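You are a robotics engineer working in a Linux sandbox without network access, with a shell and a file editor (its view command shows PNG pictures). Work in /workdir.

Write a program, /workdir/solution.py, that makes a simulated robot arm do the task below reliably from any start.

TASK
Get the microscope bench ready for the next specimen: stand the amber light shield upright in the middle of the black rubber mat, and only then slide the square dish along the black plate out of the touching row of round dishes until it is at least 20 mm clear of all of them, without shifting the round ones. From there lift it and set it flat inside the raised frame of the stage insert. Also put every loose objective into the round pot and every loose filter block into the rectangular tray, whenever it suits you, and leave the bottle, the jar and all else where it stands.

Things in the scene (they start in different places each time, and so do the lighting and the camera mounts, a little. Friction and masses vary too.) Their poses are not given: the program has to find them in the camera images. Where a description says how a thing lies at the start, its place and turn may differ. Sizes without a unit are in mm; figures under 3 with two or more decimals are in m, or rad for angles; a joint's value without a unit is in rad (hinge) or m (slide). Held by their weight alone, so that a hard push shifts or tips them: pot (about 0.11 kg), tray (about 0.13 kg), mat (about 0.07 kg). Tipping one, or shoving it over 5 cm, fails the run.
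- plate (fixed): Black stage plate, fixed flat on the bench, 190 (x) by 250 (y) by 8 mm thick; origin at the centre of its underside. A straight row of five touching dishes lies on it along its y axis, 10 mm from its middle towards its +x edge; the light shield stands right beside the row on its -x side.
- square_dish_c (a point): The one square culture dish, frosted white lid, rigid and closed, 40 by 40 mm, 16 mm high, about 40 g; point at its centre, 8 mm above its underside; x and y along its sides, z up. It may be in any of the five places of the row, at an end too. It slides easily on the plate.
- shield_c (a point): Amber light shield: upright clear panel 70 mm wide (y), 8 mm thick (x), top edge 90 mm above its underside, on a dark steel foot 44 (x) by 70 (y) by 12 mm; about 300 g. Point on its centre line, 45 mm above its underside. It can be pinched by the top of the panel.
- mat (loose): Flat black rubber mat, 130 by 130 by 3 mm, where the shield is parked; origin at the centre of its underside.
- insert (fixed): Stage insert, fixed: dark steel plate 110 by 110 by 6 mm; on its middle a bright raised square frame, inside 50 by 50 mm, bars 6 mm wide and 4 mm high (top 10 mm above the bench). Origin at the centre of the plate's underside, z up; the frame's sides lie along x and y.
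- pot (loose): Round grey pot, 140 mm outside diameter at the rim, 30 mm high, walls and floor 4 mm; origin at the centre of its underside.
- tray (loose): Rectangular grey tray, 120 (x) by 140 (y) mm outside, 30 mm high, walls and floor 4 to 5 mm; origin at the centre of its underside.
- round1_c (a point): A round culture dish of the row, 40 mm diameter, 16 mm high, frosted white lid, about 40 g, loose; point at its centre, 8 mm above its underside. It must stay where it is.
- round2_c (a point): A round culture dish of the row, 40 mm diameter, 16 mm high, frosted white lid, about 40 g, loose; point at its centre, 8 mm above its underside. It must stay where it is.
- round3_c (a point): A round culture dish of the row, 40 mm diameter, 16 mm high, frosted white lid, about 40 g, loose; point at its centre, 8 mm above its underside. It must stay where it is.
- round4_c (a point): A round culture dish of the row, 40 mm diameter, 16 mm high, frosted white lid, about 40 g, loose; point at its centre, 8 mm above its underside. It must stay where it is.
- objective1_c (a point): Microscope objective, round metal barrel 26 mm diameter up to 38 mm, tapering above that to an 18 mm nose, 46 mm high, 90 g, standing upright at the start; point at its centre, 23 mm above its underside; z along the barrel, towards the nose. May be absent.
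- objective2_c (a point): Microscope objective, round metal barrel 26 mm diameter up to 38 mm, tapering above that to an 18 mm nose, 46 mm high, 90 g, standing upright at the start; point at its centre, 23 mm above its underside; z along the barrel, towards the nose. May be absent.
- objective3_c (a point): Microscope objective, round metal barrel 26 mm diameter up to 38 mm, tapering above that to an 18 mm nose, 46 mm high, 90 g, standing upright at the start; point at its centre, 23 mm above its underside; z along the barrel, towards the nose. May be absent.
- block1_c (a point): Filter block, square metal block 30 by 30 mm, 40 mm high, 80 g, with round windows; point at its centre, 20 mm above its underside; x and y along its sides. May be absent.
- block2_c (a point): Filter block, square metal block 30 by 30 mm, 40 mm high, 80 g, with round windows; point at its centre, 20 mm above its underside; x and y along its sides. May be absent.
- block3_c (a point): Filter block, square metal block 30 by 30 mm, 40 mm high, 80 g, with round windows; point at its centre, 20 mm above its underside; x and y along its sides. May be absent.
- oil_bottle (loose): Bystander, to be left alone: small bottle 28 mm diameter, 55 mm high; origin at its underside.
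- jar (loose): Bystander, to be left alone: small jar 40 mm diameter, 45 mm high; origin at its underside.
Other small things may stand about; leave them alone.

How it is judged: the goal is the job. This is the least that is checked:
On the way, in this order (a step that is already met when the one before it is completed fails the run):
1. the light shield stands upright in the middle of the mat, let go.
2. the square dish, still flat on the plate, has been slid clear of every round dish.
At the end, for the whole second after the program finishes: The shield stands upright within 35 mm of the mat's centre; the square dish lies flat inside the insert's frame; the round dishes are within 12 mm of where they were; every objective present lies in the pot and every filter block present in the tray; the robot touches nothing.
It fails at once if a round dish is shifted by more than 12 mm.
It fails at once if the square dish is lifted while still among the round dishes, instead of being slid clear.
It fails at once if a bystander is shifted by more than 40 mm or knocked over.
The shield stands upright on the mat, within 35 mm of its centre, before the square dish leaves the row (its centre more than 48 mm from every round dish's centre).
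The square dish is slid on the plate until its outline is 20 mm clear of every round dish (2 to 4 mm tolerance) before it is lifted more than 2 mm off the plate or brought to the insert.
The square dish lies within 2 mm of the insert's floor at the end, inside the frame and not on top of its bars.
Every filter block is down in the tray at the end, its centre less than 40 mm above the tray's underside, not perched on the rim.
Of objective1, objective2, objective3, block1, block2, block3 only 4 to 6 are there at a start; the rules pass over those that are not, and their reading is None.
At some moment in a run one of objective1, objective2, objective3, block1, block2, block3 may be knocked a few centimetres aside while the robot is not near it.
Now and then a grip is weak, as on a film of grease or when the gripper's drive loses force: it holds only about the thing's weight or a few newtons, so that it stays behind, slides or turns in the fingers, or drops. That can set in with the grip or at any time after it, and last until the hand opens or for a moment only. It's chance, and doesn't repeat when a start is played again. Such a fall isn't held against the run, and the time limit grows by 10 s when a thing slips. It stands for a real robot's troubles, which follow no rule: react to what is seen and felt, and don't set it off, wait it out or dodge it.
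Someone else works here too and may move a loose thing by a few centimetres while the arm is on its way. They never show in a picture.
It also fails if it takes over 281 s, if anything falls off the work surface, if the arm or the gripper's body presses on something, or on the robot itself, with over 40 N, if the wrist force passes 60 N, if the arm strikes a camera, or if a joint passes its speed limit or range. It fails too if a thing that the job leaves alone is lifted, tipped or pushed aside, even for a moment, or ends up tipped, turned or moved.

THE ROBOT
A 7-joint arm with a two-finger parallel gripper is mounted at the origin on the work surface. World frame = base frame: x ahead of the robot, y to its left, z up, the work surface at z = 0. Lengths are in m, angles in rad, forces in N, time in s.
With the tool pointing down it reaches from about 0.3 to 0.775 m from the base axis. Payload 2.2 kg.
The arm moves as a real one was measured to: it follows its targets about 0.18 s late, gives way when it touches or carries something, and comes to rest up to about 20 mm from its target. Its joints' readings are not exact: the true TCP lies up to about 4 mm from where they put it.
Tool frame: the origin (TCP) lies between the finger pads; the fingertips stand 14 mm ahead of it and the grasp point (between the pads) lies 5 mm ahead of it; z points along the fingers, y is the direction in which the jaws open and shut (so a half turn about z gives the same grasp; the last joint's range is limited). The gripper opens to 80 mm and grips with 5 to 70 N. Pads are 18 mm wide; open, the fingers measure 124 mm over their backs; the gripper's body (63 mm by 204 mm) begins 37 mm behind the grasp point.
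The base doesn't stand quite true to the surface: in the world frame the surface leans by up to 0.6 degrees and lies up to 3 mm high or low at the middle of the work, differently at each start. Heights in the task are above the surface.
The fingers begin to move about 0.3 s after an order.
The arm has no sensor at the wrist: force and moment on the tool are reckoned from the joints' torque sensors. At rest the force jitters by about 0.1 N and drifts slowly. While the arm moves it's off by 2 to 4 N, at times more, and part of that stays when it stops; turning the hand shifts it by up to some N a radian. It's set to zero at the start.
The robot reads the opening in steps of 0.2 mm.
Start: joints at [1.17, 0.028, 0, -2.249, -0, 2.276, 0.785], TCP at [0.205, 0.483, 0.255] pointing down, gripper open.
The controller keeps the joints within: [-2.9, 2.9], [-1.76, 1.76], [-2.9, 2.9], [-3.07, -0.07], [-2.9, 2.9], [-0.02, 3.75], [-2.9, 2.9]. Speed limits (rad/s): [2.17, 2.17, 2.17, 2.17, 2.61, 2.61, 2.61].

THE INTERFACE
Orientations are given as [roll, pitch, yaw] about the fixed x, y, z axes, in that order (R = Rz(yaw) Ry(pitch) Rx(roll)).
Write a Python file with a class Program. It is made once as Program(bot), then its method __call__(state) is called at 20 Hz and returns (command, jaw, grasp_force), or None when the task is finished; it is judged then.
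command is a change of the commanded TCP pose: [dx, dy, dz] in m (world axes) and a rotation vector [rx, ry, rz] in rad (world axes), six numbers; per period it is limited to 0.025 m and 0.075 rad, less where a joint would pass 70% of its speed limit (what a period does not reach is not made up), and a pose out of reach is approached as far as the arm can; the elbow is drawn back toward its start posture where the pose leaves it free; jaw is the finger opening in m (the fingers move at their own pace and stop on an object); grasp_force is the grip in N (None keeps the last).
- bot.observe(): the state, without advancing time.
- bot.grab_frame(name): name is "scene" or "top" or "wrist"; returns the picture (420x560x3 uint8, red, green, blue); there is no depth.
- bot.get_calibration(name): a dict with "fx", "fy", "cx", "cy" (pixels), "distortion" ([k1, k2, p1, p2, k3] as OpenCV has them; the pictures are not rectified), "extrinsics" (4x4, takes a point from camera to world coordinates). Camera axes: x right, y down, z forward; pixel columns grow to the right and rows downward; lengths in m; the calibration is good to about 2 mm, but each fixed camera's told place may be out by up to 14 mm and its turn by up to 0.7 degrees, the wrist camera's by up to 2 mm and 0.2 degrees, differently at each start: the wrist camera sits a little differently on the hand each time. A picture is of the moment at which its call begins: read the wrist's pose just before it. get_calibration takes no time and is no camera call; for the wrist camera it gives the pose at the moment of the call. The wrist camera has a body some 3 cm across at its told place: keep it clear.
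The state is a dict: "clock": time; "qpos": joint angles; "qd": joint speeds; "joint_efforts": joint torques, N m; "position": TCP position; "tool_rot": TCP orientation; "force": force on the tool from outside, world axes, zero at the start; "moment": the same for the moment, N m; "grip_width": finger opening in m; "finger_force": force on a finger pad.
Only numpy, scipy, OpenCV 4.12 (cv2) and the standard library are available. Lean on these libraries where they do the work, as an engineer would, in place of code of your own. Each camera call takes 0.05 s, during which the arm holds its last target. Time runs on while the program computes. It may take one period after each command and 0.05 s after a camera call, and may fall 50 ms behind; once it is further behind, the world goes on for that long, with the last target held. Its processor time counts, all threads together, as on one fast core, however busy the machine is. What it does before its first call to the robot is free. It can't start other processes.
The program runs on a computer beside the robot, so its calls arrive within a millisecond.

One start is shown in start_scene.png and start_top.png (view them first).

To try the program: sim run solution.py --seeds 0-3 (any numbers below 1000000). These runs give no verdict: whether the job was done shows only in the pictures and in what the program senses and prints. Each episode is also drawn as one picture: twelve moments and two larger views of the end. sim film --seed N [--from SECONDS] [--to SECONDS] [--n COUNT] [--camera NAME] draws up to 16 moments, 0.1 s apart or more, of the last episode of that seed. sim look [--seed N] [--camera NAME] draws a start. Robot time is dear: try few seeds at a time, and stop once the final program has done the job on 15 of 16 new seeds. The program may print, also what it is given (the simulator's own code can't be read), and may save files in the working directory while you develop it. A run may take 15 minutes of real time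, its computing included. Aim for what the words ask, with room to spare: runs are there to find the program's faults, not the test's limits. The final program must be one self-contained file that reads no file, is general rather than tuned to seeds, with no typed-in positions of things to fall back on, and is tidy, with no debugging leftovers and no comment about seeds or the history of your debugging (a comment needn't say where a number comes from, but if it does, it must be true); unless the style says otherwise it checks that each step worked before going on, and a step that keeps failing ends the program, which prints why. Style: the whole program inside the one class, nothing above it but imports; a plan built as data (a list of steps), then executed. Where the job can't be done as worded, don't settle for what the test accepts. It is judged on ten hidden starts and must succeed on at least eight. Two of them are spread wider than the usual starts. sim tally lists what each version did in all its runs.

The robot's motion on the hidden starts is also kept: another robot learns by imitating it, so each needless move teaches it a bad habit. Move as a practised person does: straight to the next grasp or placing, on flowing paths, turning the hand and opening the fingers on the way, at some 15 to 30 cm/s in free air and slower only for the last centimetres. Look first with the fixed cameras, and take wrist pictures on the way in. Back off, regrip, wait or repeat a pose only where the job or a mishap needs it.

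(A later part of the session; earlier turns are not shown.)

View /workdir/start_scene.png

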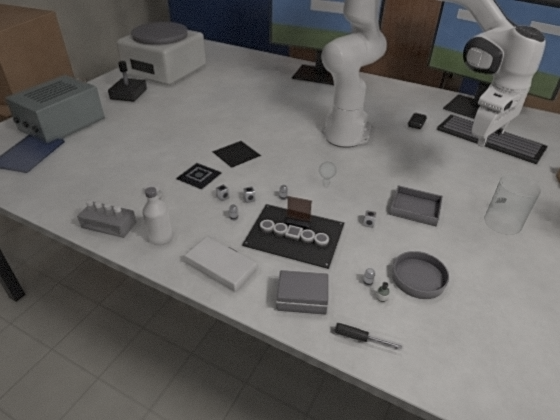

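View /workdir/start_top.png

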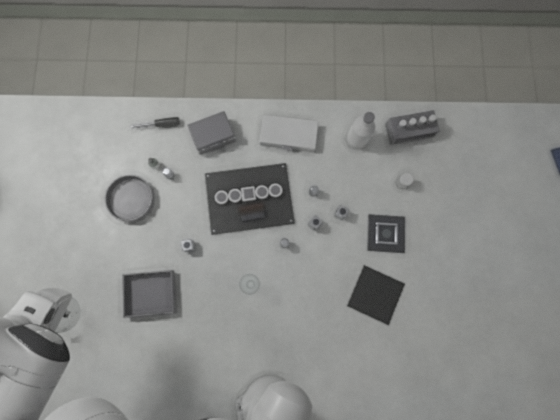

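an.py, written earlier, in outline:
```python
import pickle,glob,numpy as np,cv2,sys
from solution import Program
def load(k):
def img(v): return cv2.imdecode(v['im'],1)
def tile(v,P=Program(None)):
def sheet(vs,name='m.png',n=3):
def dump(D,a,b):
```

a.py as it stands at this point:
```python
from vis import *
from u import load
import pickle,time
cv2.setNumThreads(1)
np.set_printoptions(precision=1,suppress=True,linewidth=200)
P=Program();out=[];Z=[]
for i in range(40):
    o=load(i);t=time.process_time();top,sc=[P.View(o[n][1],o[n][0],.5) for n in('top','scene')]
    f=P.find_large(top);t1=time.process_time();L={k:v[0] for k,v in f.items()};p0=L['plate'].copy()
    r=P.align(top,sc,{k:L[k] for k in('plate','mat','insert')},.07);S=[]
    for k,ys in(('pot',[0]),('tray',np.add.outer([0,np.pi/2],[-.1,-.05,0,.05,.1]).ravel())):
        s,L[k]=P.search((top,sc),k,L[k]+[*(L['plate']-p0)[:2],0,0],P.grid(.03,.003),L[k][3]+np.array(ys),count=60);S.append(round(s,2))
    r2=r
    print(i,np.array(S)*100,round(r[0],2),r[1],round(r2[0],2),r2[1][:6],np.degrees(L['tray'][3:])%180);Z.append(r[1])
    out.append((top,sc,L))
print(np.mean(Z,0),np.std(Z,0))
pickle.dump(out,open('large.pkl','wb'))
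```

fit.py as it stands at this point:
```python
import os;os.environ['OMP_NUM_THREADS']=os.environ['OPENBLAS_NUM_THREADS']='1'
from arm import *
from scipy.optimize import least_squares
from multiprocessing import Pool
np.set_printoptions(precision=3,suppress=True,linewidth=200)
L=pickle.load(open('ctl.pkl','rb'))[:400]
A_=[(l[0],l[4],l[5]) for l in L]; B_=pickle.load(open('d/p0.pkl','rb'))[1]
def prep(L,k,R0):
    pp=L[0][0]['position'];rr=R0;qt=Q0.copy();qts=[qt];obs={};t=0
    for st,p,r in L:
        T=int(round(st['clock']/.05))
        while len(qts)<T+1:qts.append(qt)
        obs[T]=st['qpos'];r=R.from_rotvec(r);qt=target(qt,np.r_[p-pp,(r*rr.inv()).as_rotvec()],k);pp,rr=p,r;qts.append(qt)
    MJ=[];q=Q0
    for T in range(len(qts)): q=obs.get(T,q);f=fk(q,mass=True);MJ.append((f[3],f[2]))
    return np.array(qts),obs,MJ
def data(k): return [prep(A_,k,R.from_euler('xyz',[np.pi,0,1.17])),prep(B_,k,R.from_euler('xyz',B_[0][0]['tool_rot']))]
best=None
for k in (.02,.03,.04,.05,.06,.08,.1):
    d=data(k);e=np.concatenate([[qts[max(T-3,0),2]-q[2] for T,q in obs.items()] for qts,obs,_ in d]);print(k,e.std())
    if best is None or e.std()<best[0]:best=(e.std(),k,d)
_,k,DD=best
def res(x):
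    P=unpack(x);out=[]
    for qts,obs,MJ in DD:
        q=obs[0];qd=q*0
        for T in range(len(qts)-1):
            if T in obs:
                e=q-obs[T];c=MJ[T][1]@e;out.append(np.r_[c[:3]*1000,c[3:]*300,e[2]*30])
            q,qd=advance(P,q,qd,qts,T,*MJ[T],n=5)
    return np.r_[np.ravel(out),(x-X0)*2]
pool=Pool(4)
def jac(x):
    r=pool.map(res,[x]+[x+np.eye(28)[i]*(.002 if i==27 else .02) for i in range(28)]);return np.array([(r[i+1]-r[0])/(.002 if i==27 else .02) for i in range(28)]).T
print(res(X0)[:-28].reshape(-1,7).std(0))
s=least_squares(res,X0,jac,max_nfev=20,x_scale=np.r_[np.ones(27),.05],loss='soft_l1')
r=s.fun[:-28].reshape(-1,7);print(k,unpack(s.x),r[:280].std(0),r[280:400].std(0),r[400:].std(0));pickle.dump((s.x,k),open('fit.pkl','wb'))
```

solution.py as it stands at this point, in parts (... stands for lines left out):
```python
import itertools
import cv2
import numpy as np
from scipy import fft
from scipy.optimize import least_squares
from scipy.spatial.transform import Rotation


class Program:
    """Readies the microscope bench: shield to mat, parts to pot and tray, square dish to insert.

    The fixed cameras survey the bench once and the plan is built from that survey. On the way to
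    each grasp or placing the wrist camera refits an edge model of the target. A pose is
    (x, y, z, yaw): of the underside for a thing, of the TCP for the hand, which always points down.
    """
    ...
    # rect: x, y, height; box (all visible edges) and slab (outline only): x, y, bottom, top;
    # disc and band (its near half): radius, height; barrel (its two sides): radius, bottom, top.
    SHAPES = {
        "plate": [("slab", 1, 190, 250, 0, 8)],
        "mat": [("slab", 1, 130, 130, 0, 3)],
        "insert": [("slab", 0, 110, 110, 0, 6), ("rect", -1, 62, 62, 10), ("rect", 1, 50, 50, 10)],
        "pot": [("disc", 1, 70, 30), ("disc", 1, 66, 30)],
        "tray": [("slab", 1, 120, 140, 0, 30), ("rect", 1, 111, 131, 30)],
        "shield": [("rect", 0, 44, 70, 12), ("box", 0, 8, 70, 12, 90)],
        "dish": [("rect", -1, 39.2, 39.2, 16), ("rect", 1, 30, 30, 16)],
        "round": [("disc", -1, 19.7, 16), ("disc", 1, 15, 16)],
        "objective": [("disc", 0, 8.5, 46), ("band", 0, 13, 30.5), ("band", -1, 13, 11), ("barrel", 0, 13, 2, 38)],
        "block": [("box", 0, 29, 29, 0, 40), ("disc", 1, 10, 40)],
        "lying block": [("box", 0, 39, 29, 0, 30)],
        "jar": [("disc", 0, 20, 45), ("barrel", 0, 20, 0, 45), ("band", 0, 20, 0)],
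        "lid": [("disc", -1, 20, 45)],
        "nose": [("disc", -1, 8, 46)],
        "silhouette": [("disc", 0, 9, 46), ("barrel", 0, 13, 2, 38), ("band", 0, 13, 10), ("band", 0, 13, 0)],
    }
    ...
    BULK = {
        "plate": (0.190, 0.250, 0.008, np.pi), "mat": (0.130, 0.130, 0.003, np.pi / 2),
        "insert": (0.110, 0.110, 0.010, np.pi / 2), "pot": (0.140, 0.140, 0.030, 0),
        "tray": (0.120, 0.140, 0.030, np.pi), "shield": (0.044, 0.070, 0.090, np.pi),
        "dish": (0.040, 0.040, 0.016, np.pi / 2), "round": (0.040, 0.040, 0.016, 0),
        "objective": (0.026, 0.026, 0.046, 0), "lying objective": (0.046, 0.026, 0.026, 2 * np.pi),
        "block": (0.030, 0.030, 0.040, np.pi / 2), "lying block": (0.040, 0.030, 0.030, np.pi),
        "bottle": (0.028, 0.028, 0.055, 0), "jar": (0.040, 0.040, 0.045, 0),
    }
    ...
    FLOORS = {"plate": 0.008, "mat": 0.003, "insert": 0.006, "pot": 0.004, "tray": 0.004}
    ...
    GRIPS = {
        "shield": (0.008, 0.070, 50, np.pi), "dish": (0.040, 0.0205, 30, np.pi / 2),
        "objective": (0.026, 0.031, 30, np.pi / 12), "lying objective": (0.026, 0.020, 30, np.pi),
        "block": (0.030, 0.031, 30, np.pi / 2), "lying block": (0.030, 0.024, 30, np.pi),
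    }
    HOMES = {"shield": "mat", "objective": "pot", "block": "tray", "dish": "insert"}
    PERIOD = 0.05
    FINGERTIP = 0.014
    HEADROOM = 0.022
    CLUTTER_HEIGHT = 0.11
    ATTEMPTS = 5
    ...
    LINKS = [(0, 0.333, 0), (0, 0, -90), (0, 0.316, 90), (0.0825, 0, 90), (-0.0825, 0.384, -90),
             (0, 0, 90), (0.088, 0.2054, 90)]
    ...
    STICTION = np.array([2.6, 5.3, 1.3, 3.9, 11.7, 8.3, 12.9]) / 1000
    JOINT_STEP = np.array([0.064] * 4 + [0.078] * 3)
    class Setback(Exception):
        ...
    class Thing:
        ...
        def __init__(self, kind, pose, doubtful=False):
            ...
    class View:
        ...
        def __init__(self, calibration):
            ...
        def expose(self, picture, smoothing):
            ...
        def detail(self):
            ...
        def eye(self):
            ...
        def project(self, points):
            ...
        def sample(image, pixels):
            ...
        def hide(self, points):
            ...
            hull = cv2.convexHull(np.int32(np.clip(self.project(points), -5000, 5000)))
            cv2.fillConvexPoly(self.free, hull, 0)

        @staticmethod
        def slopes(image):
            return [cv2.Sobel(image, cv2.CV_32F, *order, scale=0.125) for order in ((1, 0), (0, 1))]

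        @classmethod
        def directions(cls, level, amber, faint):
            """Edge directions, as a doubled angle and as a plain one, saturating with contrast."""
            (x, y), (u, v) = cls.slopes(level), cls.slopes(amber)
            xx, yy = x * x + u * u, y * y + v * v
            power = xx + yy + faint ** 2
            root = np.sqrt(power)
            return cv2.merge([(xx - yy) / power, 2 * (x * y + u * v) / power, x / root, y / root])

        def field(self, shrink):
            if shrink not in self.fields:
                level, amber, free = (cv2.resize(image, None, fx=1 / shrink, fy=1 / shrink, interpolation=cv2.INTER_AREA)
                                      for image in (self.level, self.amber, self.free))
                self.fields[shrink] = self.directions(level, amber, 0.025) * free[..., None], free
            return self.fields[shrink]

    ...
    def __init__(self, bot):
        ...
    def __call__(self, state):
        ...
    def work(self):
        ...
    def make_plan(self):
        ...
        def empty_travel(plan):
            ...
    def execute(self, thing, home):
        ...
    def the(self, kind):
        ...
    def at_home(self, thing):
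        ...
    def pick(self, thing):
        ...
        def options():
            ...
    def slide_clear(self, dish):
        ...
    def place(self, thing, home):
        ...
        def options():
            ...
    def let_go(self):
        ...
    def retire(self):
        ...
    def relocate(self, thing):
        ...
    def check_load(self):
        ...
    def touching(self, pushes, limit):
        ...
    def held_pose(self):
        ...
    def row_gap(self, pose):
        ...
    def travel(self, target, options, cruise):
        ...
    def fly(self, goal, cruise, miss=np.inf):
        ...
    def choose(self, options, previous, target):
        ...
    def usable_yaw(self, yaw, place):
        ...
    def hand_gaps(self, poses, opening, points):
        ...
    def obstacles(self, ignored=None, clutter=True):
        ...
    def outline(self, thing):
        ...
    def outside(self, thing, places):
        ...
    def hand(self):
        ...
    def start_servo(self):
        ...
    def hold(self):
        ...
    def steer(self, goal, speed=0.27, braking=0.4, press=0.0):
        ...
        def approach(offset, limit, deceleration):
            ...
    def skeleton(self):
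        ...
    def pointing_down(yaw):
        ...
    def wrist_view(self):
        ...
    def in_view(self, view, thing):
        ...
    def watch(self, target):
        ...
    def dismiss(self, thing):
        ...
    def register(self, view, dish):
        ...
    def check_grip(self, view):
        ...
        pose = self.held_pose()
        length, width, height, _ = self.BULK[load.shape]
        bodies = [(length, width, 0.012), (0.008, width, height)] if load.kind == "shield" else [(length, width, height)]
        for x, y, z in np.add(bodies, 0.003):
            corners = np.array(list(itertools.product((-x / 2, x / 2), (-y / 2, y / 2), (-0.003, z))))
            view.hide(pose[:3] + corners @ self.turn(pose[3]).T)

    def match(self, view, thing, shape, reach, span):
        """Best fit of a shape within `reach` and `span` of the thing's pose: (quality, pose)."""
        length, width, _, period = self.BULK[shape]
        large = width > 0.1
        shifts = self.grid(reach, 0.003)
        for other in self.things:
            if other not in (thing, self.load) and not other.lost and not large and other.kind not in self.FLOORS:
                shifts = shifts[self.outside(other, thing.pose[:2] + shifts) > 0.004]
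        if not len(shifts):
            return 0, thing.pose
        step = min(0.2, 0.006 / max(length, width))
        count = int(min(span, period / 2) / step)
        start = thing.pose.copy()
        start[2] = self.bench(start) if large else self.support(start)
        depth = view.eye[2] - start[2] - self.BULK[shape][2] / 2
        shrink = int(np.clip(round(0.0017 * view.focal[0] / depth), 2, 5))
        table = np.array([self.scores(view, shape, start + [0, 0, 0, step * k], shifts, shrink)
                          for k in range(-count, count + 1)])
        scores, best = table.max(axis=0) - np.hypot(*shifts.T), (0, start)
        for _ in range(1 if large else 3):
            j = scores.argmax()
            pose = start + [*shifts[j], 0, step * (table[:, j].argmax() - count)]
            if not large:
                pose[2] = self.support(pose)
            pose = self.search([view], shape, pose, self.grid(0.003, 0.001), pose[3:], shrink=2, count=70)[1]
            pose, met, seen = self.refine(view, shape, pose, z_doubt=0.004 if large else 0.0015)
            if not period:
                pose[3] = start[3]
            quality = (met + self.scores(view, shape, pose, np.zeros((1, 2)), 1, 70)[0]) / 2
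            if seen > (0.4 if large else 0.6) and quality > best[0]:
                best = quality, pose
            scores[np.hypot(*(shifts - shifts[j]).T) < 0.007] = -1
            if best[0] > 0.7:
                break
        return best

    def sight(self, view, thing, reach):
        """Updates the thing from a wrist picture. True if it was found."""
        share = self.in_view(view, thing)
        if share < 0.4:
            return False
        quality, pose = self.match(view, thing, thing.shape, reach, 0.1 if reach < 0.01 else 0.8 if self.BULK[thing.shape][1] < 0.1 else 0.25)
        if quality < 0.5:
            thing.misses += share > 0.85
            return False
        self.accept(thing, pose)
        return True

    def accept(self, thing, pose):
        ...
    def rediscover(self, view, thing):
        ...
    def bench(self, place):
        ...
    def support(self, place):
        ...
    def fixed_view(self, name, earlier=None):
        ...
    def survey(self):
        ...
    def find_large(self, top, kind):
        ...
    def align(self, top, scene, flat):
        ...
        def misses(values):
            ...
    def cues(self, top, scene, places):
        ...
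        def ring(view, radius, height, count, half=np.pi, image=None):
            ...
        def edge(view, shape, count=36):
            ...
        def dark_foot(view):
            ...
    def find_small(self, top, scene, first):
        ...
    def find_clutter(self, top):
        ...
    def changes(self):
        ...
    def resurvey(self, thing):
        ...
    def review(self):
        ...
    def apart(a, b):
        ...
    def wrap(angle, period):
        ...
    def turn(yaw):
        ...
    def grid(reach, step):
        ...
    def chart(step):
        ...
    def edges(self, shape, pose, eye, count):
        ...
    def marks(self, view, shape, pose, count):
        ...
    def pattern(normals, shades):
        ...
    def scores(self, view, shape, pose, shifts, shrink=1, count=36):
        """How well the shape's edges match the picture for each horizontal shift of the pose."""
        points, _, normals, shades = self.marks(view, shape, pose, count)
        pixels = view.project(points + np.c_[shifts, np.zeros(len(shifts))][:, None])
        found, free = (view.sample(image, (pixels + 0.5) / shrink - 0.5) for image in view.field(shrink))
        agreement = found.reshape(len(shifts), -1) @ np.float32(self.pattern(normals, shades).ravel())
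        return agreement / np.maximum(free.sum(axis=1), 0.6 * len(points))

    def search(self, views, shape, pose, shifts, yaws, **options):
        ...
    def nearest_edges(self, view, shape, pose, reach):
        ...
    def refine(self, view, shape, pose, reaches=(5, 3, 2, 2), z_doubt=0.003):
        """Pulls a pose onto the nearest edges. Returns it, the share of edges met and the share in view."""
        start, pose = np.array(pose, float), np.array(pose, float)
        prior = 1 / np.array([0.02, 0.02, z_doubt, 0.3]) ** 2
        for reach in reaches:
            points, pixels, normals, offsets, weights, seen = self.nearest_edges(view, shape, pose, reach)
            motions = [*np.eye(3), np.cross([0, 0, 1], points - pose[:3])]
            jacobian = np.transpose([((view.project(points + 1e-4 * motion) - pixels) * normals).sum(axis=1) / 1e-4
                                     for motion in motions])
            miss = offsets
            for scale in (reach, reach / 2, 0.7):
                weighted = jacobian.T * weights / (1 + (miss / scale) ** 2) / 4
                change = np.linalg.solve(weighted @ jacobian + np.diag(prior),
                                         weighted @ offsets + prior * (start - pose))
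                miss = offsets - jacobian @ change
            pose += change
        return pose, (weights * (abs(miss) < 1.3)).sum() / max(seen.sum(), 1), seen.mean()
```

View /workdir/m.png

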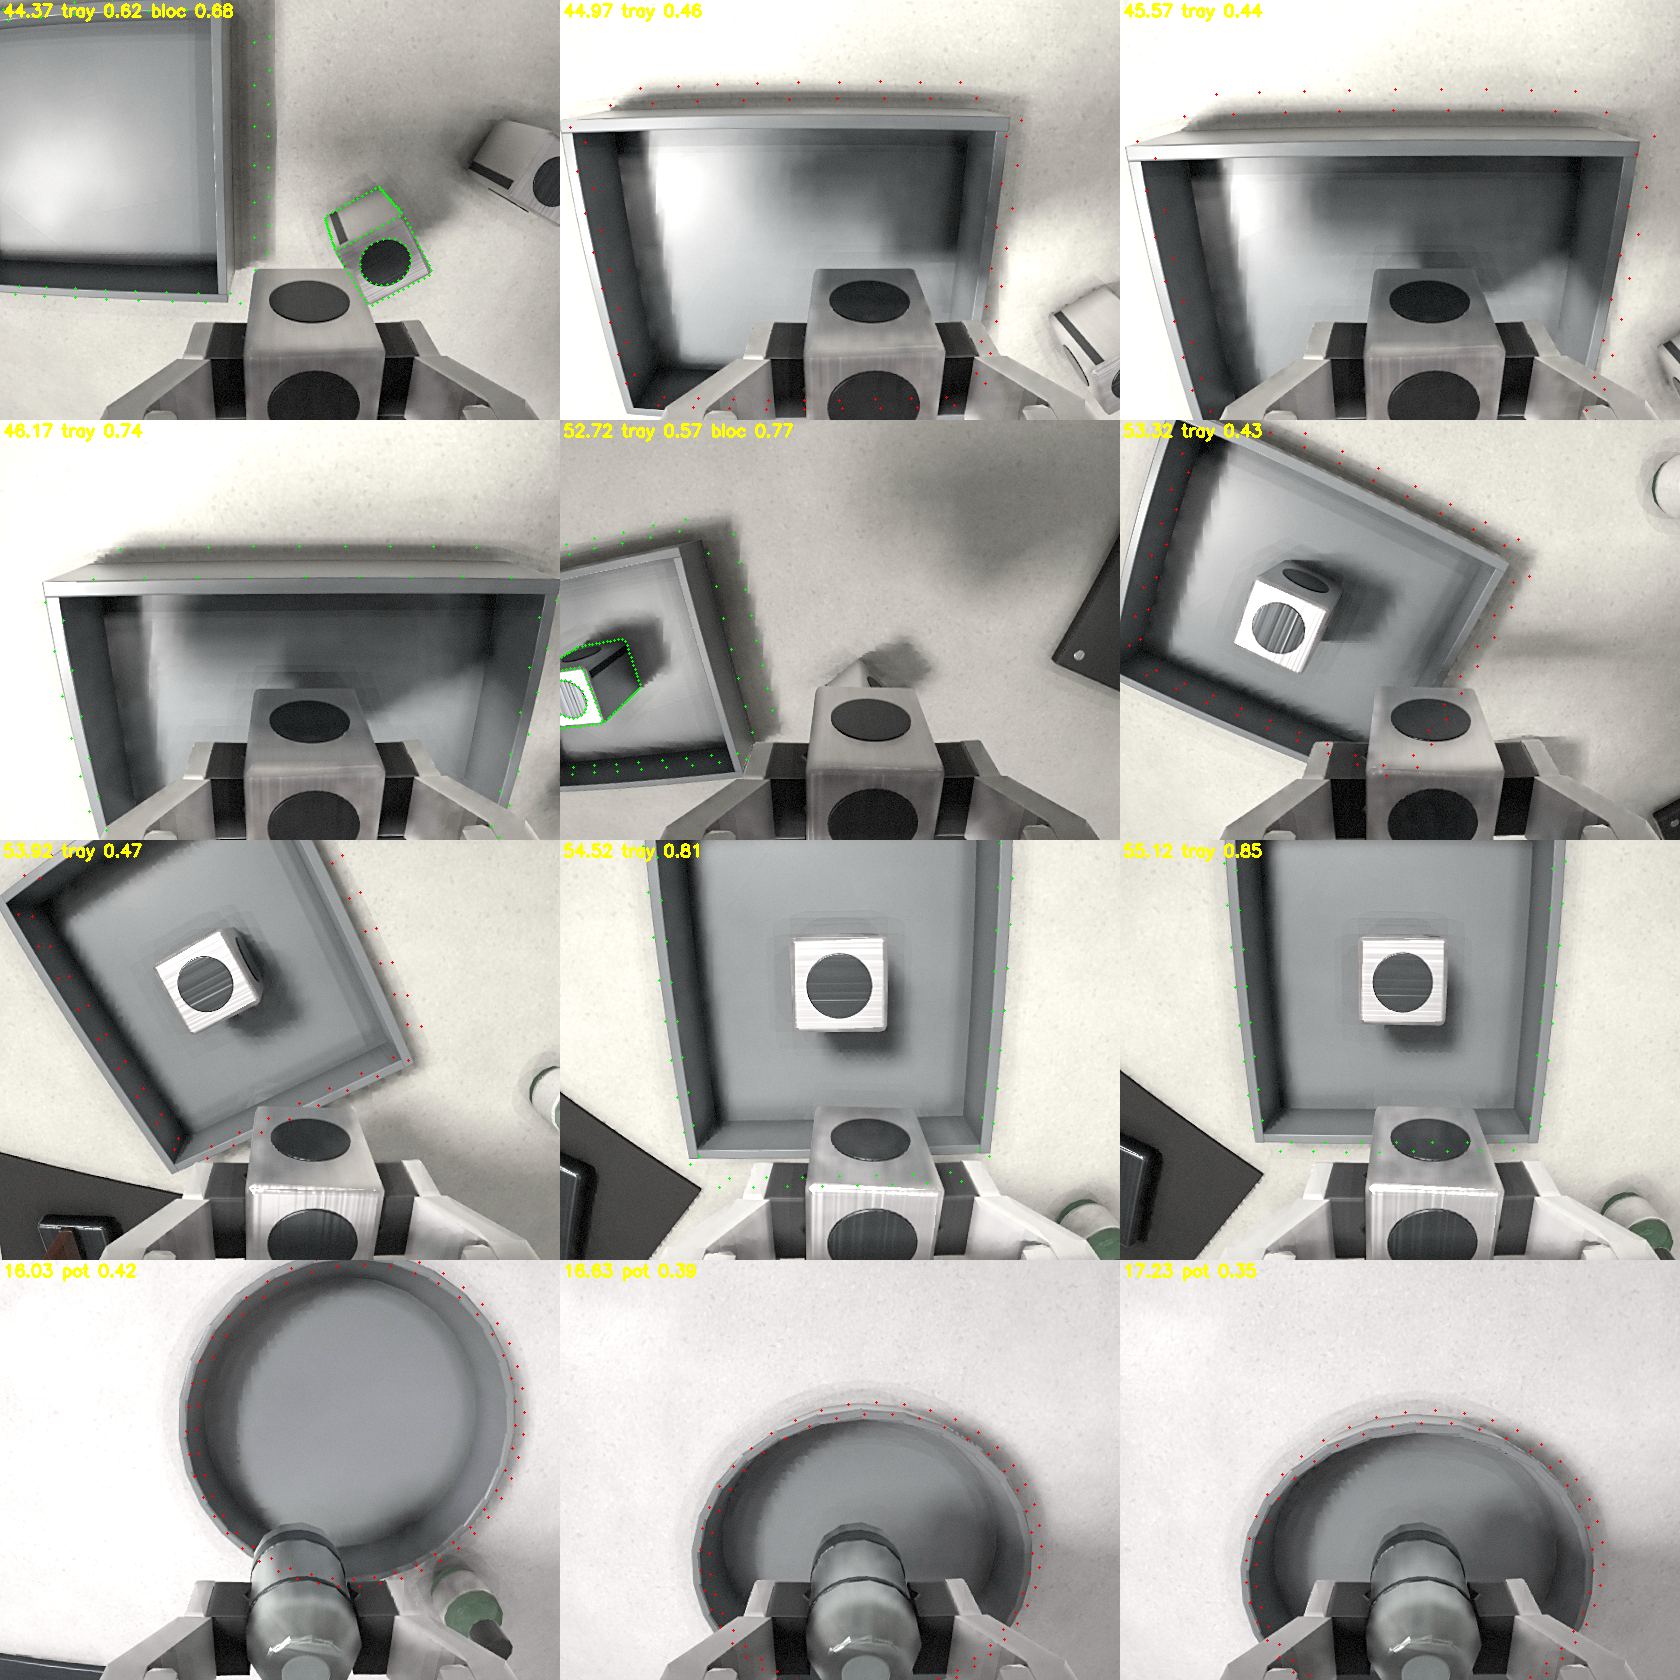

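```bash
cd /workdir; cat > a.py <<'E'
from an import *
P=Program(None)
D=load(0);E=load(1);F=load(2)
# radial profiles of rims from well-centred views
def view(v):
    w=P.View(v['cal']);w.expose(img(v),.8);return w
for D_,t in((E,16.03),(D,55.12)):
    v=[v for v in D_['V'] if abs(v['st']['clock']-t)<.02][0];cv2.imwrite('o%d.png'%(t>20),cv2.resize(cv2.convertScaleAbs(img(v)[...,::-1],alpha=1.3),None,fx=1.6,fy=1.6))
cv2.imwrite('m.png',np.hstack([cv2.imread('o0.png'),cv2.imread('o1.png')]))
fits(F,only=['pot','tray']);fits(D,only=['pot','insert','plate']);fits(E,40,only=['pot','tray','insert'])
E
python3 a.py
```

View /workdir/m.png

```text
16.37 z116 tray 0.71 [ 360.5 -270.2   -2.1    2.6] view 0.50 0.06 [  0.    0.  -31.1 -90. ]
16.67 z110 tray 0.93 [ 361.9 -277.8   -2.7    2.6] view 0.70 0.06 [  0.    0.  -31.1 -90. ]
16.97 z92 tray 0.83 [ 362.4 -273.7   -2.9    2.6] view 0.60 0.06 [  0.    0.  -31.1 -90. ]
24.27 z113 pot 0.36 [362.5 330.9   0.5   0. ] view 0.55 0.06 [  0.    0.  -30.4 -90. ]
24.57 z111 pot 0.85 [364.  341.6  -0.    0. ] view 0.72 0.06 [  0.    0.  -30.4 -90. ]
24.87 z109 pot 0.87 [363.2 340.9  -0.1   0. ] view 0.59 0.06 [  0.    0.  -30.4 -90. ]
25.17 z90 pot 0.80 [362.3 340.8  -0.7   0. ] view 0.52 0.06 [  0.    0.  -30.4 -90. ]
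35.03 z102 pot 0.41 [364.  334.8  -1.6   0. ] view 0.55 0.06 [  0.   0. -31. -90.]
35.33 z111 pot 0.35 [362.  336.3  -0.1   0. ] view 0.66 0.06 [  0.   0. -31. -90.]
35.63 z103 pot 0.87 [364.3 340.8  -0.5   0. ] view 0.66 0.06 [  0.   0. -31. -90.]
35.93 z86 pot 0.85 [364.1 341.3  -0.1   0. ] view 0.59 0.06 [  0.   0. -31. -90.]
43.13 z98 tray 0.81 [ 360.9 -276.6   -2.8    2.7] view 0.40 0.06 [  0.    0.  -30.6 -90. ]
43.43 z82 tray 0.00 [ 360.9 -276.6   -2.6    2.7] view 0.40 0.06 [  0.    0.  -30.6 -90. ]
49.53 z122 tray 0.86 [ 360.3 -277.4   -2.3    2.7] view 0.50 0.06 [  0.    0.  -30.7 -90. ]
49.83 z124 tray 0.88 [ 361.  -277.2   -2.3    2.7] view 0.60 0.06 [  0.    0.  -30.7 -90. ]
50.13 z108 tray 0.78 [ 361.5 -277.1   -2.6    2.7] view 0.60 0.06 [  0.    0.  -30.7 -90. ]
50.43 z98 tray 0.91 [ 361.9 -277.1   -2.8    2.8] view 0.60 0.06 [  0.    0.  -30.7 -90. ]
57.73 z133 pot 0.37 [372.3 321.4  -1.5   0. ] view 0.59 0.06 [  0.    0.  -31.6 -90. ]
58.03 z134 pot 0.77 [363.3 343.6  -2.1   0. ] view 0.76 0.06 [  0.    0.  -31.6 -90. ]
58.33 z136 pot 0.73 [362.8 341.7  -0.2   0. ] view 0.83 0.06 [  0.    0.  -31.6 -90. ]
58.63 z128 pot 0.39 [358.9 334.8  -0.7   0. ] view 0.86 0.06 [  0.    0.  -31.6 -90. ]
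58.93 z102 pot 0.81 [361.3 341.7  -0.2   0. ] view 0.66 0.06 [  0.    0.  -31.6 -90. ]
3.42 z162 plate 0.92 [607.2  83.5   3.7 -15.5] view 0.59 0.009 None
20.42 z112 pot 0.81 [ 348.3 -333.5    0.     0. ] view 0.55 0.06 [  0.    0.  -30.5 -90. ]
20.72 z109 pot 0.76 [ 348.9 -333.2    0.     0. ] view 0.76 0.06 [  0.    0.  -30.5 -90. ]
21.02 z88 pot 0.77 [ 349.4 -332.8    0.     0. ] view 0.59 0.06 [  0.    0.  -30.5 -90. ]
23.62 z153 insert 0.99 [ 503.  -316.9    0.6   16.3] view 1.00 0.009 None
27.52 z113 pot 0.38 [ 354.  -324.    -0.2    0. ] view 0.41 0.06 [  0.   0. -32. -90.]
27.82 z108 pot 0.74 [ 348.5 -332.7    0.2    0. ] view 0.55 0.06 [  0.   0. -32. -90.]
28.12 z91 pot 0.74 [ 348.9 -332.4    0.     0. ] view 0.52 0.06 [  0.   0. -32. -90.]
28.42 z88 pot 0.76 [ 348.8 -332.4    0.     0. ] view 0.52 0.06 [  0.   0. -32. -90.]
28.72 z88 pot 0.70 [ 348.9 -332.4   -0.1    0. ] view 0.52 0.06 [  0.   0. -32. -90.]
31.07 z158 insert 0.99 [ 503.1 -317.4   -0.    16.4] view 1.00 0.009 None
35.07 z131 insert 0.98 [ 503.  -316.6   -0.    16.4] view 1.00 0.009 [  0.    0.  -31.9 -90. ]
35.37 z134 pot 0.35 [ 356.2 -333.1   -1.3    0. ] view 0.59 0.06 [  0.    0.  -31.9 -90. ]
35.67 z134 pot 0.78 [ 347.  -332.3    0.5    0. ] view 0.79 0.06 [  0.    0.  -31.9 -90. ]
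35.97 z120 pot 0.85 [ 347.5 -332.2    0.3    0. ] view 0.69 0.06 [  0.    0.  -31.9 -90. ]
36.27 z108 pot 0.86 [ 347.6 -332.     0.3    0. ] view 0.66 0.06 [  0.    0.  -31.9 -90. ]
36.57 z109 pot 0.80 [ 347.7 -331.8    0.3    0. ] view 0.62 0.06 [  0.    0.  -31.9 -90. ]
36.87 z104 pot 0.84 [ 347.8 -331.6    0.1    0. ] view 0.69 0.06 [  0.    0.  -31.9 -90. ]
72.47 z50 insert 0.87 [ 506.3 -314.5   -0.5   16.4] view 0.41 0.06 [  0.8  -0.7 -17.8 -90.2]
40.19 z83 pot 0.34 [548.1 439.8  -2.2   0. ] view 0.50 0.06 [  0.    0.  -31.1 -90. ]
40.49 z83 pot 0.32 [548.  439.8  -2.1   0. ] view 0.51 0.06 [  0.    0.  -31.1 -90. ]
40.79 z83 pot 0.31 [548.5 440.   -1.6   0. ] view 0.51 0.06 [  0.    0.  -31.1 -90. ]
41.09 z83 pot 0.28 [547.4 440.3  -1.3   0. ] view 0.51 0.06 [  0.    0.  -31.1 -90. ]
41.39 z83 pot 0.32 [542.9 440.1   0.6   0. ] view 0.51 0.06 [  0.    0.  -31.1 -90. ]
41.69 z83 pot 0.32 [548.1 439.6  -3.2   0. ] view 0.52 0.06 [  0.    0.  -31.1 -90. ]
41.99 z83 pot 0.31 [542.8 440.1   0.7   0. ] view 0.52 0.06 [  0.    0.  -31.1 -90. ]
42.29 z83 pot 0.28 [547.9 439.7  -1.3   0. ] view 0.52 0.06 [  0.    0.  -31.1 -90. ]
42.59 z83 pot 0.32 [548.1 439.6  -2.7   0. ] view 0.52 0.06 [  0.    0.  -31.1 -90. ]
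42.89 z83 pot 0.31 [542.8 440.1   0.6   0. ] view 0.52 0.06 [  0.    0.  -31.1 -90. ]
43.19 z83 pot 0.28 [547.  439.1  -2.7   0. ] view 0.52 0.06 [  0.    0.  -31.1 -90. ]
43.49 z83 pot 0.34 [542.8 440.    0.9   0. ] view 0.52 0.06 [  0.    0.  -31.1 -90. ]
43.79 z83 pot 0.26 [547.5 439.3  -2.    0. ] view 0.52 0.06 [  0.    0.  -31.1 -90. ]
44.09 z83 pot 0.33 [542.9 440.1   0.7   0. ] view 0.52 0.06 [  0.    0.  -31.1 -90. ]
44.39 z83 pot 0.32 [542.9 440.1   0.7   0. ] view 0.52 0.06 [  0.    0.  -31.1 -90. ]
44.69 z83 pot 0.31 [542.9 440.1   0.7   0. ] view 0.52 0.06 [  0.    0.  -31.1 -90. ]
45.34 z83 pot 0.31 [548.1 439.8  -2.5   0. ] view 0.45 0.06 [  0.    0.  -31.1 -90. ]
45.64 z93 pot 0.67 [539.  432.4  -1.3   0. ] view 0.59 0.06 [  0.    0.  -31.1 -90. ]
45.94 z118 pot 0.35 [553.4 430.7  -0.4   0. ] view 0.75 0.06 [  0.    0.  -31.1 -90. ]
46.24 z107 pot 0.36 [543.7 429.4  -1.2   0. ] view 0.72 0.06 [  0.    0.  -31.1 -90. ]
46.54 z84 pot 0.36 [542.6 428.9  -0.5   0. ] view 0.55 0.06 [  0.    0.  -31.1 -90. ]
46.84 z84 pot 0.38 [542.2 428.8  -0.6   0. ] view 0.55 0.06 [  0.    0.  -31.1 -90. ]
47.14 z84 pot 0.38 [542.4 428.9  -0.3   0. ] view 0.55 0.06 [  0.    0.  -31.1 -90. ]
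47.44 z84 pot 0.36 [542.1 428.8  -0.4   0. ] view 0.59 0.06 [  0.    0.  -31.1 -90. ]
47.74 z82 pot 0.75 [539.5 431.8  -1.4   0. ] view 0.62 0.06 [  0.    0.  -31.1 -90. ]
56.44 z112 tray 0.79 [ 425.  -514.5    1.7   -0.4] view 0.50 0.06 [  0.    0.  -31.2 -90. ]
56.74 z108 tray 0.80 [ 426.  -508.5    1.3   -0.4] view 0.60 0.06 [  0.    0.  -31.2 -90. ]
57.04 z89 tray 0.78 [ 426.3 -514.5    1.2   -0.5] view 0.60 0.06 [  0.    0.  -31.2 -90. ]
57.34 z86 tray 0.77 [ 426.4 -517.5    1.1   -0.5] view 0.60 0.06 [  0.    0.  -31.2 -90. ]
65.74 z111 pot 0.42 [545.1 428.1  -1.1   0. ] view 0.55 0.06 [  0.    0.  -30.6 -90. ]
66.04 z109 pot 0.40 [544.  430.5  -0.9   0. ] view 0.72 0.06 [  0.    0.  -30.6 -90. ]
66.34 z106 pot 0.73 [539.2 431.8  -1.2   0. ] view 0.59 0.06 [  0.    0.  -30.6 -90. ]
66.64 z88 pot 0.38 [541.8 435.4  -1.4   0. ] view 0.52 0.06 [  0.    0.  -30.6 -90. ]
75.39 z111 tray 0.00 [ 426.4 -517.5    0.9   -0.5] view 0.40 0.06 [  0.    0.  -31.6  -0. ]
75.69 z97 tray 0.36 [ 423.4 -511.9    1.4   -2.6] view 0.40 0.06 [  0.    0.  -31.6  -0. ]
75.99 z82 tray 0.40 [ 423.6 -511.6    1.3   -2.8] view 0.40 0.06 [  0.    0.  -31.6  -0. ]
76.29 z85 tray 0.34 [ 423.9 -512.     1.1   -2.4] view 0.40 0.06 [  0.    0.  -31.6  -0. ]
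76.59 z85 tray 0.34 [ 423.8 -511.8    1.2   -2.6] view 0.40 0.06 [  0.    0.  -31.6  -0. ]
76.89 z86 tray 0.66 [ 425.5 -509.7    1.2   -0.1] view 0.40 0.06 [  0.    0.  -31.6  -0. ]
77.19 z88 tray 0.62 [ 425.5 -509.8    1.3    0. ] view 0.40 0.06 [  0.    0.  -31.6  -0. ]
85.84 z110 insert 0.89 [383.5 223.4  -0.5  -0.8] view 0.62 0.06 [  0.    0.  -21.3 -90. ]
86.14 z108 insert 0.98 [382.2 223.   -0.7  -1. ] view 0.94 0.06 [  0.    0.  -21.3 -90. ]
86.44 z82 insert 0.98 [381.1 223.4  -0.7  -1. ] view 0.75 0.06 [  0.    0.  -21.3 -90. ]
86.74 z55 insert 0.88 [380.5 223.5  -0.7  -1. ] view 0.44 0.06 [  0.    0.  -21.3 -90. ]
```

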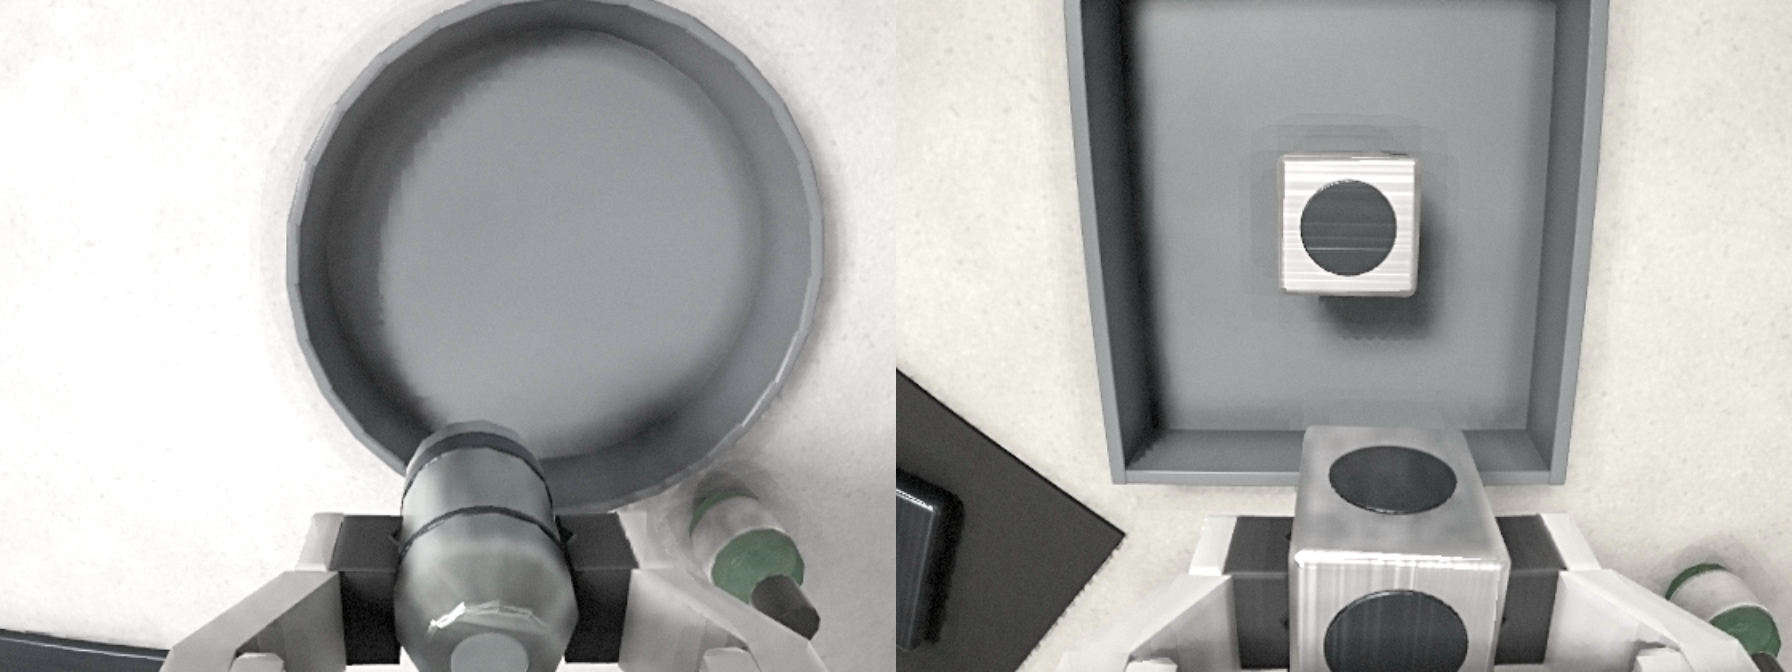

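```bash
cd /workdir; python3 - <<'E'
s=open('solution.py').read()
s=s.replace('''        @classmethod
        def directions(cls, level, amber, faint):
            """Edge directions, as a doubled angle and as a plain one, saturating with contrast."""''','''        @classmethod
        def directions(cls, level, amber, faint, crispness=0):
            """Edge directions, as a doubled angle and as a plain one, saturating with contrast.

            Crispness weakens broad slopes, such as the borders of shadows, against sharp edges.
            """''')
s=s.replace('''            (x, y), (u, v) = cls.slopes(level), cls.slopes(amber)
''','''            if crispness:
                level = level - crispness * cv2.GaussianBlur(level, (0, 0), SIG)
            (x, y), (u, v) = cls.slopes(level), cls.slopes(amber)
''')
s=s.replace("self.directions(level, amber, 0.025) * free","self.directions(level, amber, FAINT if shrink > 1 else 0.025, CR * (shrink > 1)) * free")
s=s.replace("class Program:","CR,SIG,FAINT,CAND,CNT,NEU=0,2,.025,1,36,0\n\n\nclass Program:",1)
s=s.replace("for _ in range(1 if large else 3):","for _ in range(CAND if large else 3):").replace("step * k], shifts, shrink)","step * k], shifts, shrink, CNT)")
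s=s.replace("        return agreement / np.maximum(free.sum(axis=1), 0.6 * len(points))","        if NEU and shrink > 1: return (agreement + NEU * (1 - free).sum(axis=1)) / len(points) * 1.5\n        return agreement / np.maximum(free.sum(axis=1), 0.6 * len(points))")
s=s.replace('''"tray": [("slab", 1, 120, 140, 0, 30), ("rect", 1, 111, 131, 30)],''','''"tray": [("rect", 1, 120, 140, 30), ("rect", 1, 111, 131, 30)],
        "tray outline": [("slab", 1, 120, 140, 0, 30), ("rect", 1, 111, 131, 30)],''')
open('exp.py','w').write(s)
E
cat > bench.py <<'E'
import os;os.environ['OMP_NUM_THREADS']='1'
from an import *
import exp,time
from multiprocessing import Pool
GT={(0,'pot'):(348,-332.5,0,0),(0,'tray'):(508.7,469.3,6,16.1),(1,'pot'):(539.2,432,-1.3,0),(1,'tray'):(425.5,-509.7,1.2,-.3),(2,'pot'):(363.3,341.3,0,0),(2,'tray'):(361.3,-277.2,-2.6,2.7)}
C=[]
for k in range(3):
    for v in load(k)['V']:
        for f in v['fits']:
            if f[0] in('pot','tray'):
                if not(k==1 and 17<v['st']['clock']<45):C.append((v,f[0],np.array(GT[k,f[0]])/[1e3,1e3,1e3,57.3],0))
            elif f[0] in('objective','block','shield','dish') and f[1]>.55 and f[4]>.05:C.append((v,f[0],f[2],.008*(f[0] in('shield','dish'))))
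def mk(v):
    class B:
        observe=staticmethod(lambda:v['st']);get_calibration=staticmethod(lambda n:v['cal']);grab_frame=staticmethod(lambda n:img(v))
    P=exp.Program(B);P.aim=np.r_[v['st']['position'],v['st']['tool_rot'][2]];w=P.wrist_view()
    if v['load']:P.load=P.Thing(v['load'][0],[0]*4);P.grip=v['load'][1];P.check_grip(w)
    return P,w
def run(par):
    exp.CR,exp.SIG,exp.FAINT,exp.CAND,exp.CNT,exp.NEU=par;R={};rng=np.random.default_rng(0);t=time.process_time()
    for v,sh,gt,up in C:
        P,w=mk(v);P.heights={'a':gt[:3]+[0,0,rng.normal()*.0015]}
        for n in range(2):
            th=P.Thing(sh,gt+np.r_[rng.normal(size=2)*(.003,.018)[n],0,rng.normal()*.06*bool(P.BULK[sh][3])])
            q,p=P.match(w,th,sh,.06,.25 if sh in('pot','tray') else .8);R.setdefault(sh,[]).append((q,P.apart(p,gt)))
    return par,'%.0fms'%((time.process_time()-t)/len(C)/2*1e3),' '.join('%s %d/%d/%d'%(k,sum(q>=.5 and e<.004 for q,e in r),sum(q>=.5 and e>=.004 for q,e in r),sum(q<.5 for q,e in r)) for k,r in R.items())
if __name__=='__main__':
    for r in Pool(4).map(run,eval(sys.argv[1])):print(*r)
E
python3 bench.py "[(0,2,.025,1,36,0),(0,2,.025,3,72,0),(.8,2,.025,1,72,0),(.8,2,.025,3,72,0),(.8,2,.015,3,72,0),(1,2,.02,3,72,0),(1,3,.02,3,72,0),(.8,2,.02,3,72,.2),(.8,2,.02,3,72,.1),(1,3,.03,3,72,.1),(0,2,.06,3,72,0),(.7,1.5,.04,3,72,.1)]"
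```

```text
(0, 2, 0.025, 1, 36, 0) 29ms shield 30/0/0 objective 77/0/1 pot 52/0/38 block 76/0/2 tray 24/44/18 dish 30/0/0
(0, 2, 0.025, 3, 72, 0) 62ms shield 30/0/0 objective 78/0/0 pot 78/0/12 block 75/0/3 tray 42/38/6 dish 30/0/0
(0.8, 2, 0.025, 1, 72, 0) 58ms shield 30/0/0 objective 78/0/0 pot 76/0/14 block 73/0/5 tray 27/47/12 dish 30/0/0
(0.8, 2, 0.025, 3, 72, 0) 58ms shield 30/0/0 objective 78/0/0 pot 82/0/8 block 73/0/5 tray 31/50/5 dish 30/0/0
(0.8, 2, 0.015, 3, 72, 0) 61ms shield 30/0/0 objective 78/0/0 pot 83/0/7 block 73/0/5 tray 31/48/7 dish 30/0/0
(1, 2, 0.02, 3, 72, 0) 60ms shield 30/0/0 objective 77/0/1 pot 82/1/7 block 72/0/6 tray 32/50/4 dish 30/0/0
(1, 3, 0.02, 3, 72, 0) 62ms shield 30/0/0 objective 78/0/0 pot 81/1/8 block 74/0/4 tray 31/49/6 dish 30/0/0
(0.8, 2, 0.02, 3, 72, 0.2) 62ms shield 30/0/0 objective 78/0/0 pot 83/0/7 block 73/0/5 tray 37/44/5 dish 30/0/0
(0.8, 2, 0.02, 3, 72, 0.1) 63ms shield 30/0/0 objective 78/0/0 pot 84/0/6 block 73/0/5 tray 32/48/6 dish 30/0/0
(1, 3, 0.03, 3, 72, 0.1) 62ms shield 30/0/0 objective 78/0/0 pot 82/1/7 block 73/0/5 tray 31/50/5 dish 30/0/0
(0, 2, 0.06, 3, 72, 0) 62ms shield 30/0/0 objective 78/0/0 pot 84/0/6 block 75/0/3 tray 40/40/6 dish 30/0/0
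(0.7, 1.5, 0.04, 3, 72, 0.1) 60ms shield 30/0/0 objective 78/0/0 pot 81/1/8 block 74/0/4 tray 34/48/4 dish 30/0/0
```

```bash
cd /workdir; python3 - <<'E'
s=open('solution.py').read()
s=s.replace('''Returns it, the share of edges met and the share in view."""''','''

        Returns it, the share of the edges in view that it meets, and the share of all its edges
        that it meets in the direction in which they hold it least.
        """''').replace('edges. \n\n','edges.\n\n')
s=s.replace('''        return pose, (weights * (abs(miss) < 1.3)).sum() / max(seen.sum(), 1), seen.mean()''','''        met = weights * (abs(miss) < 1.3)
        hold = np.linalg.solve(normals.T @ normals, normals.T * met @ normals)
        return pose, met.sum() / max(seen.sum(), 0.3 * len(seen)), np.linalg.eigvals(hold).real.min()''')
a=s.index('    def match(');b=s.index('    def sight(')
s=s[:a]+'''    def match(self, view, thing, shape, reach, span):
        """Best fit of a shape within `reach` and `span` of the thing's pose: (quality, pose)."""
        length, width, height, period = self.BULK[shape]
        large = width > 0.1
        shifts = self.grid(reach, 0.003)
        for other in self.things:
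            if other not in (thing, self.load) and not other.lost and not large and other.kind not in self.FLOORS:
                shifts = shifts[self.outside(other, thing.pose[:2] + shifts) > 0.004]
        shifts = np.vstack([[0, 0], shifts])
        step = min(0.2, 0.006 / max(length, width))
        turns = step * np.arange(-int(min(span, period / 2) / step), int(min(span, period / 2) / step) + 1)
        start = thing.pose.copy()
        start[2] = self.bench(start) if large else self.support(start)
        shrink = int(np.clip(round(MM * view.focal[0] / (view.eye[2] - start[2] - height / 2)), 2, 6))
        table = np.array([self.scores(view, shape, start + [0, 0, 0, turn], shifts, shrink, CNT) for turn in turns])
        scores, best = table.max(axis=0) - np.hypot(*shifts.T), (0, 0, start)
        for rank in range(CAND):
            index = scores.argmax() if rank else 0
            pose = start + [*shifts[index], 0, turns[table[:, index].argmax()] if rank else 0]
            if not large:
                pose[2] = self.support(pose)
            pose = self.search([view], shape, pose, self.grid(0.004, 0.001), pose[3:], shrink=2, count=70)[1]
            pose, met, hold = self.refine(view, shape, pose, z_doubt=0.004 if large else 0.0015)
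            if not period:
                pose[3] = start[3]
            quality = (met + self.scores(view, shape, pose, np.zeros((1, 2)), 1, 70)[0]) / 2
            if hold > HOLD and quality + 0.5 * hold > best[0]:
                best = quality + 0.5 * hold, quality, pose
            if rank:
                scores[np.hypot(*(shifts - shifts[index]).T) < 0.005] = -1
        return best[1:]

'''+s[b:]
s=s.replace("self.directions(level, amber, 0.025) * free","self.directions(level, amber, FAINT if shrink > 1 else 0.025) * free")
s=s.replace("class Program:","MM,HOLD,FAINT,CAND,CNT,NEU=0,2,.025,1,36,0\n\n\nclass Program:",1)
s=s.replace("        return agreement / np.maximum(free.sum(axis=1), 0.6 * len(points))","        if NEU and shrink > 1: return (agreement + NEU * (1 - free).sum(axis=1)) / len(points) * 1.5\n        return agreement / np.maximum(free.sum(axis=1), 0.6 * len(points))")
s=s.replace("class Program:","import os\nclass Program:",1).replace('''"tray": [("slab", 1, 120, 140, 0, 30), ("rect", 1, 111, 131, 30)],''','''"tray": eval(os.environ['TR']),''')
open('exp.py','w').write(s)
E
sed -i 's/exp.CR,exp.SIG/exp.MM,exp.HOLD/' bench.py
for TR in '[("slab", 1, 120, 140, 0, 30), ("rect", 1, 111, 131, 30)]' '[("rect", 0, 120, 140, 30), ("rect", 1, 112, 132, 30)]' '[("slab", 1, 120, 140, 0, 30), ("rect", 1, 112, 132, 30)]' '[("rect", 1, 120, 140, 30), ("rect", 1, 111, 131, 30)]'; do export TR; echo $TR; python3 bench.py "[(.0017,.15,.025,4,50,0),(.0017,.15,.06,4,50,0),(.0017,.15,.06,4,50,.15),(.0025,.15,.06,4,50,.15),(.0017,.15,.12,4,50,.1),(.0012,.15,.06,4,50,.15),(.0017,.22,.06,4,50,.15),(.0017,.15,.06,6,50,.15)]"; done
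```

```text
[("slab", 1, 120, 140, 0, 30), ("rect", 1, 111, 131, 30)]
(0.0017, 0.15, 0.025, 4, 50, 0) 63ms shield 30/0/0 objective 78/0/0 pot 82/0/8 block 78/0/0 tray 31/32/23 dish 30/0/0
(0.0017, 0.15, 0.06, 4, 50, 0) 64ms shield 30/0/0 objective 78/0/0 pot 83/0/7 block 78/0/0 tray 34/35/17 dish 30/0/0
(0.0017, 0.15, 0.06, 4, 50, 0.15) 65ms shield 30/0/0 objective 78/0/0 pot 83/0/7 block 78/0/0 tray 33/36/17 dish 30/0/0
(0.0025, 0.15, 0.06, 4, 50, 0.15) 65ms shield 30/0/0 objective 78/0/0 pot 82/0/8 block 78/0/0 tray 34/34/18 dish 30/0/0
(0.0017, 0.15, 0.12, 4, 50, 0.1) 67ms shield 30/0/0 objective 77/0/1 pot 84/0/6 block 78/0/0 tray 30/40/16 dish 30/0/0
(0.0012, 0.15, 0.06, 4, 50, 0.15) 68ms shield 30/0/0 objective 78/0/0 pot 85/0/5 block 78/0/0 tray 34/34/18 dish 30/0/0
(0.0017, 0.22, 0.06, 4, 50, 0.15) 70ms shield 30/0/0 objective 78/0/0 pot 74/0/16 block 78/0/0 tray 26/31/29 dish 30/0/0
(0.0017, 0.15, 0.06, 6, 50, 0.15) 81ms shield 30/0/0 objective 78/0/0 pot 86/0/4 block 78/0/0 tray 34/35/17 dish 30/0/0
[("rect", 0, 120, 140, 30), ("rect", 1, 112, 132, 30)]
(0.0017, 0.15, 0.025, 4, 50, 0) 70ms shield 30/0/0 objective 78/0/0 pot 82/0/8 block 78/0/0 tray 35/34/17 dish 30/0/0
(0.0017, 0.15, 0.06, 4, 50, 0) 68ms shield 30/0/0 objective 78/0/0 pot 83/0/7 block 78/0/0 tray 37/32/17 dish 30/0/0
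(0.0017, 0.15, 0.06, 4, 50, 0.15) 70ms shield 30/0/0 objective 78/0/0 pot 83/0/7 block 78/0/0 tray 36/34/16 dish 30/0/0
(0.0025, 0.15, 0.06, 4, 50, 0.15) 68ms shield 30/0/0 objective 78/0/0 pot 82/0/8 block 78/0/0 tray 35/34/17 dish 30/0/0
(0.0017, 0.15, 0.12, 4, 50, 0.1) 71ms shield 30/0/0 objective 77/0/1 pot 84/0/6 block 78/0/0 tray 36/35/15 dish 30/0/0
(0.0012, 0.15, 0.06, 4, 50, 0.15) 70ms shield 30/0/0 objective 78/0/0 pot 85/0/5 block 78/0/0 tray 37/34/15 dish 30/0/0
(0.0017, 0.22, 0.06, 4, 50, 0.15) 70ms shield 30/0/0 objective 78/0/0 pot 74/0/16 block 78/0/0 tray 34/31/21 dish 30/0/0
(0.0017, 0.15, 0.06, 6, 50, 0.15) 81ms shield 30/0/0 objective 78/0/0 pot 86/0/4 block 78/0/0 tray 36/37/13 dish 30/0/0
[("slab", 1, 120, 140, 0, 30), ("rect", 1, 112, 132, 30)]
(0.0017, 0.15, 0.025, 4, 50, 0) 70ms shield 30/0/0 objective 78/0/0 pot 82/0/8 block 78/0/0 tray 27/38/21 dish 30/0/0
(0.0017, 0.15, 0.06, 4, 50, 0) 69ms shield 30/0/0 objective 78/0/0 pot 83/0/7 block 78/0/0 tray 28/41/17 dish 30/0/0
(0.0017, 0.15, 0.06, 4, 50, 0.15) 69ms shield 30/0/0 objective 78/0/0 pot 83/0/7 block 78/0/0 tray 28/40/18 dish 30/0/0
(0.0025, 0.15, 0.06, 4, 50, 0.15) 71ms shield 30/0/0 objective 78/0/0 pot 82/0/8 block 78/0/0 tray 27/39/20 dish 30/0/0
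(0.0017, 0.15, 0.12, 4, 50, 0.1) 73ms shield 30/0/0 objective 77/0/1 pot 84/0/6 block 78/0/0 tray 30/38/18 dish 30/0/0
(0.0012, 0.15, 0.06, 4, 50, 0.15) 71ms shield 30/0/0 objective 78/0/0 pot 85/0/5 block 78/0/0 tray 31/37/18 dish 30/0/0
(0.0017, 0.22, 0.06, 4, 50, 0.15) 74ms shield 30/0/0 objective 78/0/0 pot 74/0/16 block 78/0/0 tray 25/33/28 dish 30/0/0
(0.0017, 0.15, 0.06, 6, 50, 0.15) 84ms shield 30/0/0 objective 78/0/0 pot 86/0/4 block 78/0/0 tray 29/39/18 dish 30/0/0
[("rect", 1, 120, 140, 30), ("rect", 1, 111, 131, 30)]
(0.0017, 0.15, 0.025, 4, 50, 0) 78ms shield 30/0/0 objective 78/0/0 pot 82/0/8 block 78/0/0 tray 30/33/23 dish 30/0/0
(0.0017, 0.15, 0.06, 4, 50, 0) 76ms shield 30/0/0 objective 78/0/0 pot 83/0/7 block 78/0/0 tray 33/34/19 dish 30/0/0
(0.0017, 0.15, 0.06, 4, 50, 0.15) 79ms shield 30/0/0 objective 78/0/0 pot 83/0/7 block 78/0/0 tray 34/32/20 dish 30/0/0
(0.0025, 0.15, 0.06, 4, 50, 0.15) 75ms shield 30/0/0 objective 78/0/0 pot 82/0/8 block 78/0/0 tray 32/32/22 dish 30/0/0
(0.0017, 0.15, 0.12, 4, 50, 0.1) 75ms shield 30/0/0 objective 77/0/1 pot 84/0/6 block 78/0/0 tray 33/36/17 dish 30/0/0
(0.0012, 0.15, 0.06, 4, 50, 0.15) 73ms shield 30/0/0 objective 78/0/0 pot 85/0/5 block 78/0/0 tray 34/34/18 dish 30/0/0
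(0.0017, 0.22, 0.06, 4, 50, 0.15) 77ms shield 30/0/0 objective 78/0/0 pot 74/0/16 block 78/0/0 tray 28/30/28 dish 30/0/0
(0.0017, 0.15, 0.06, 6, 50, 0.15) 85ms shield 30/0/0 objective 78/0/0 pot 86/0/4 block 78/0/0 tray 35/33/18 dish 30/0/0
```

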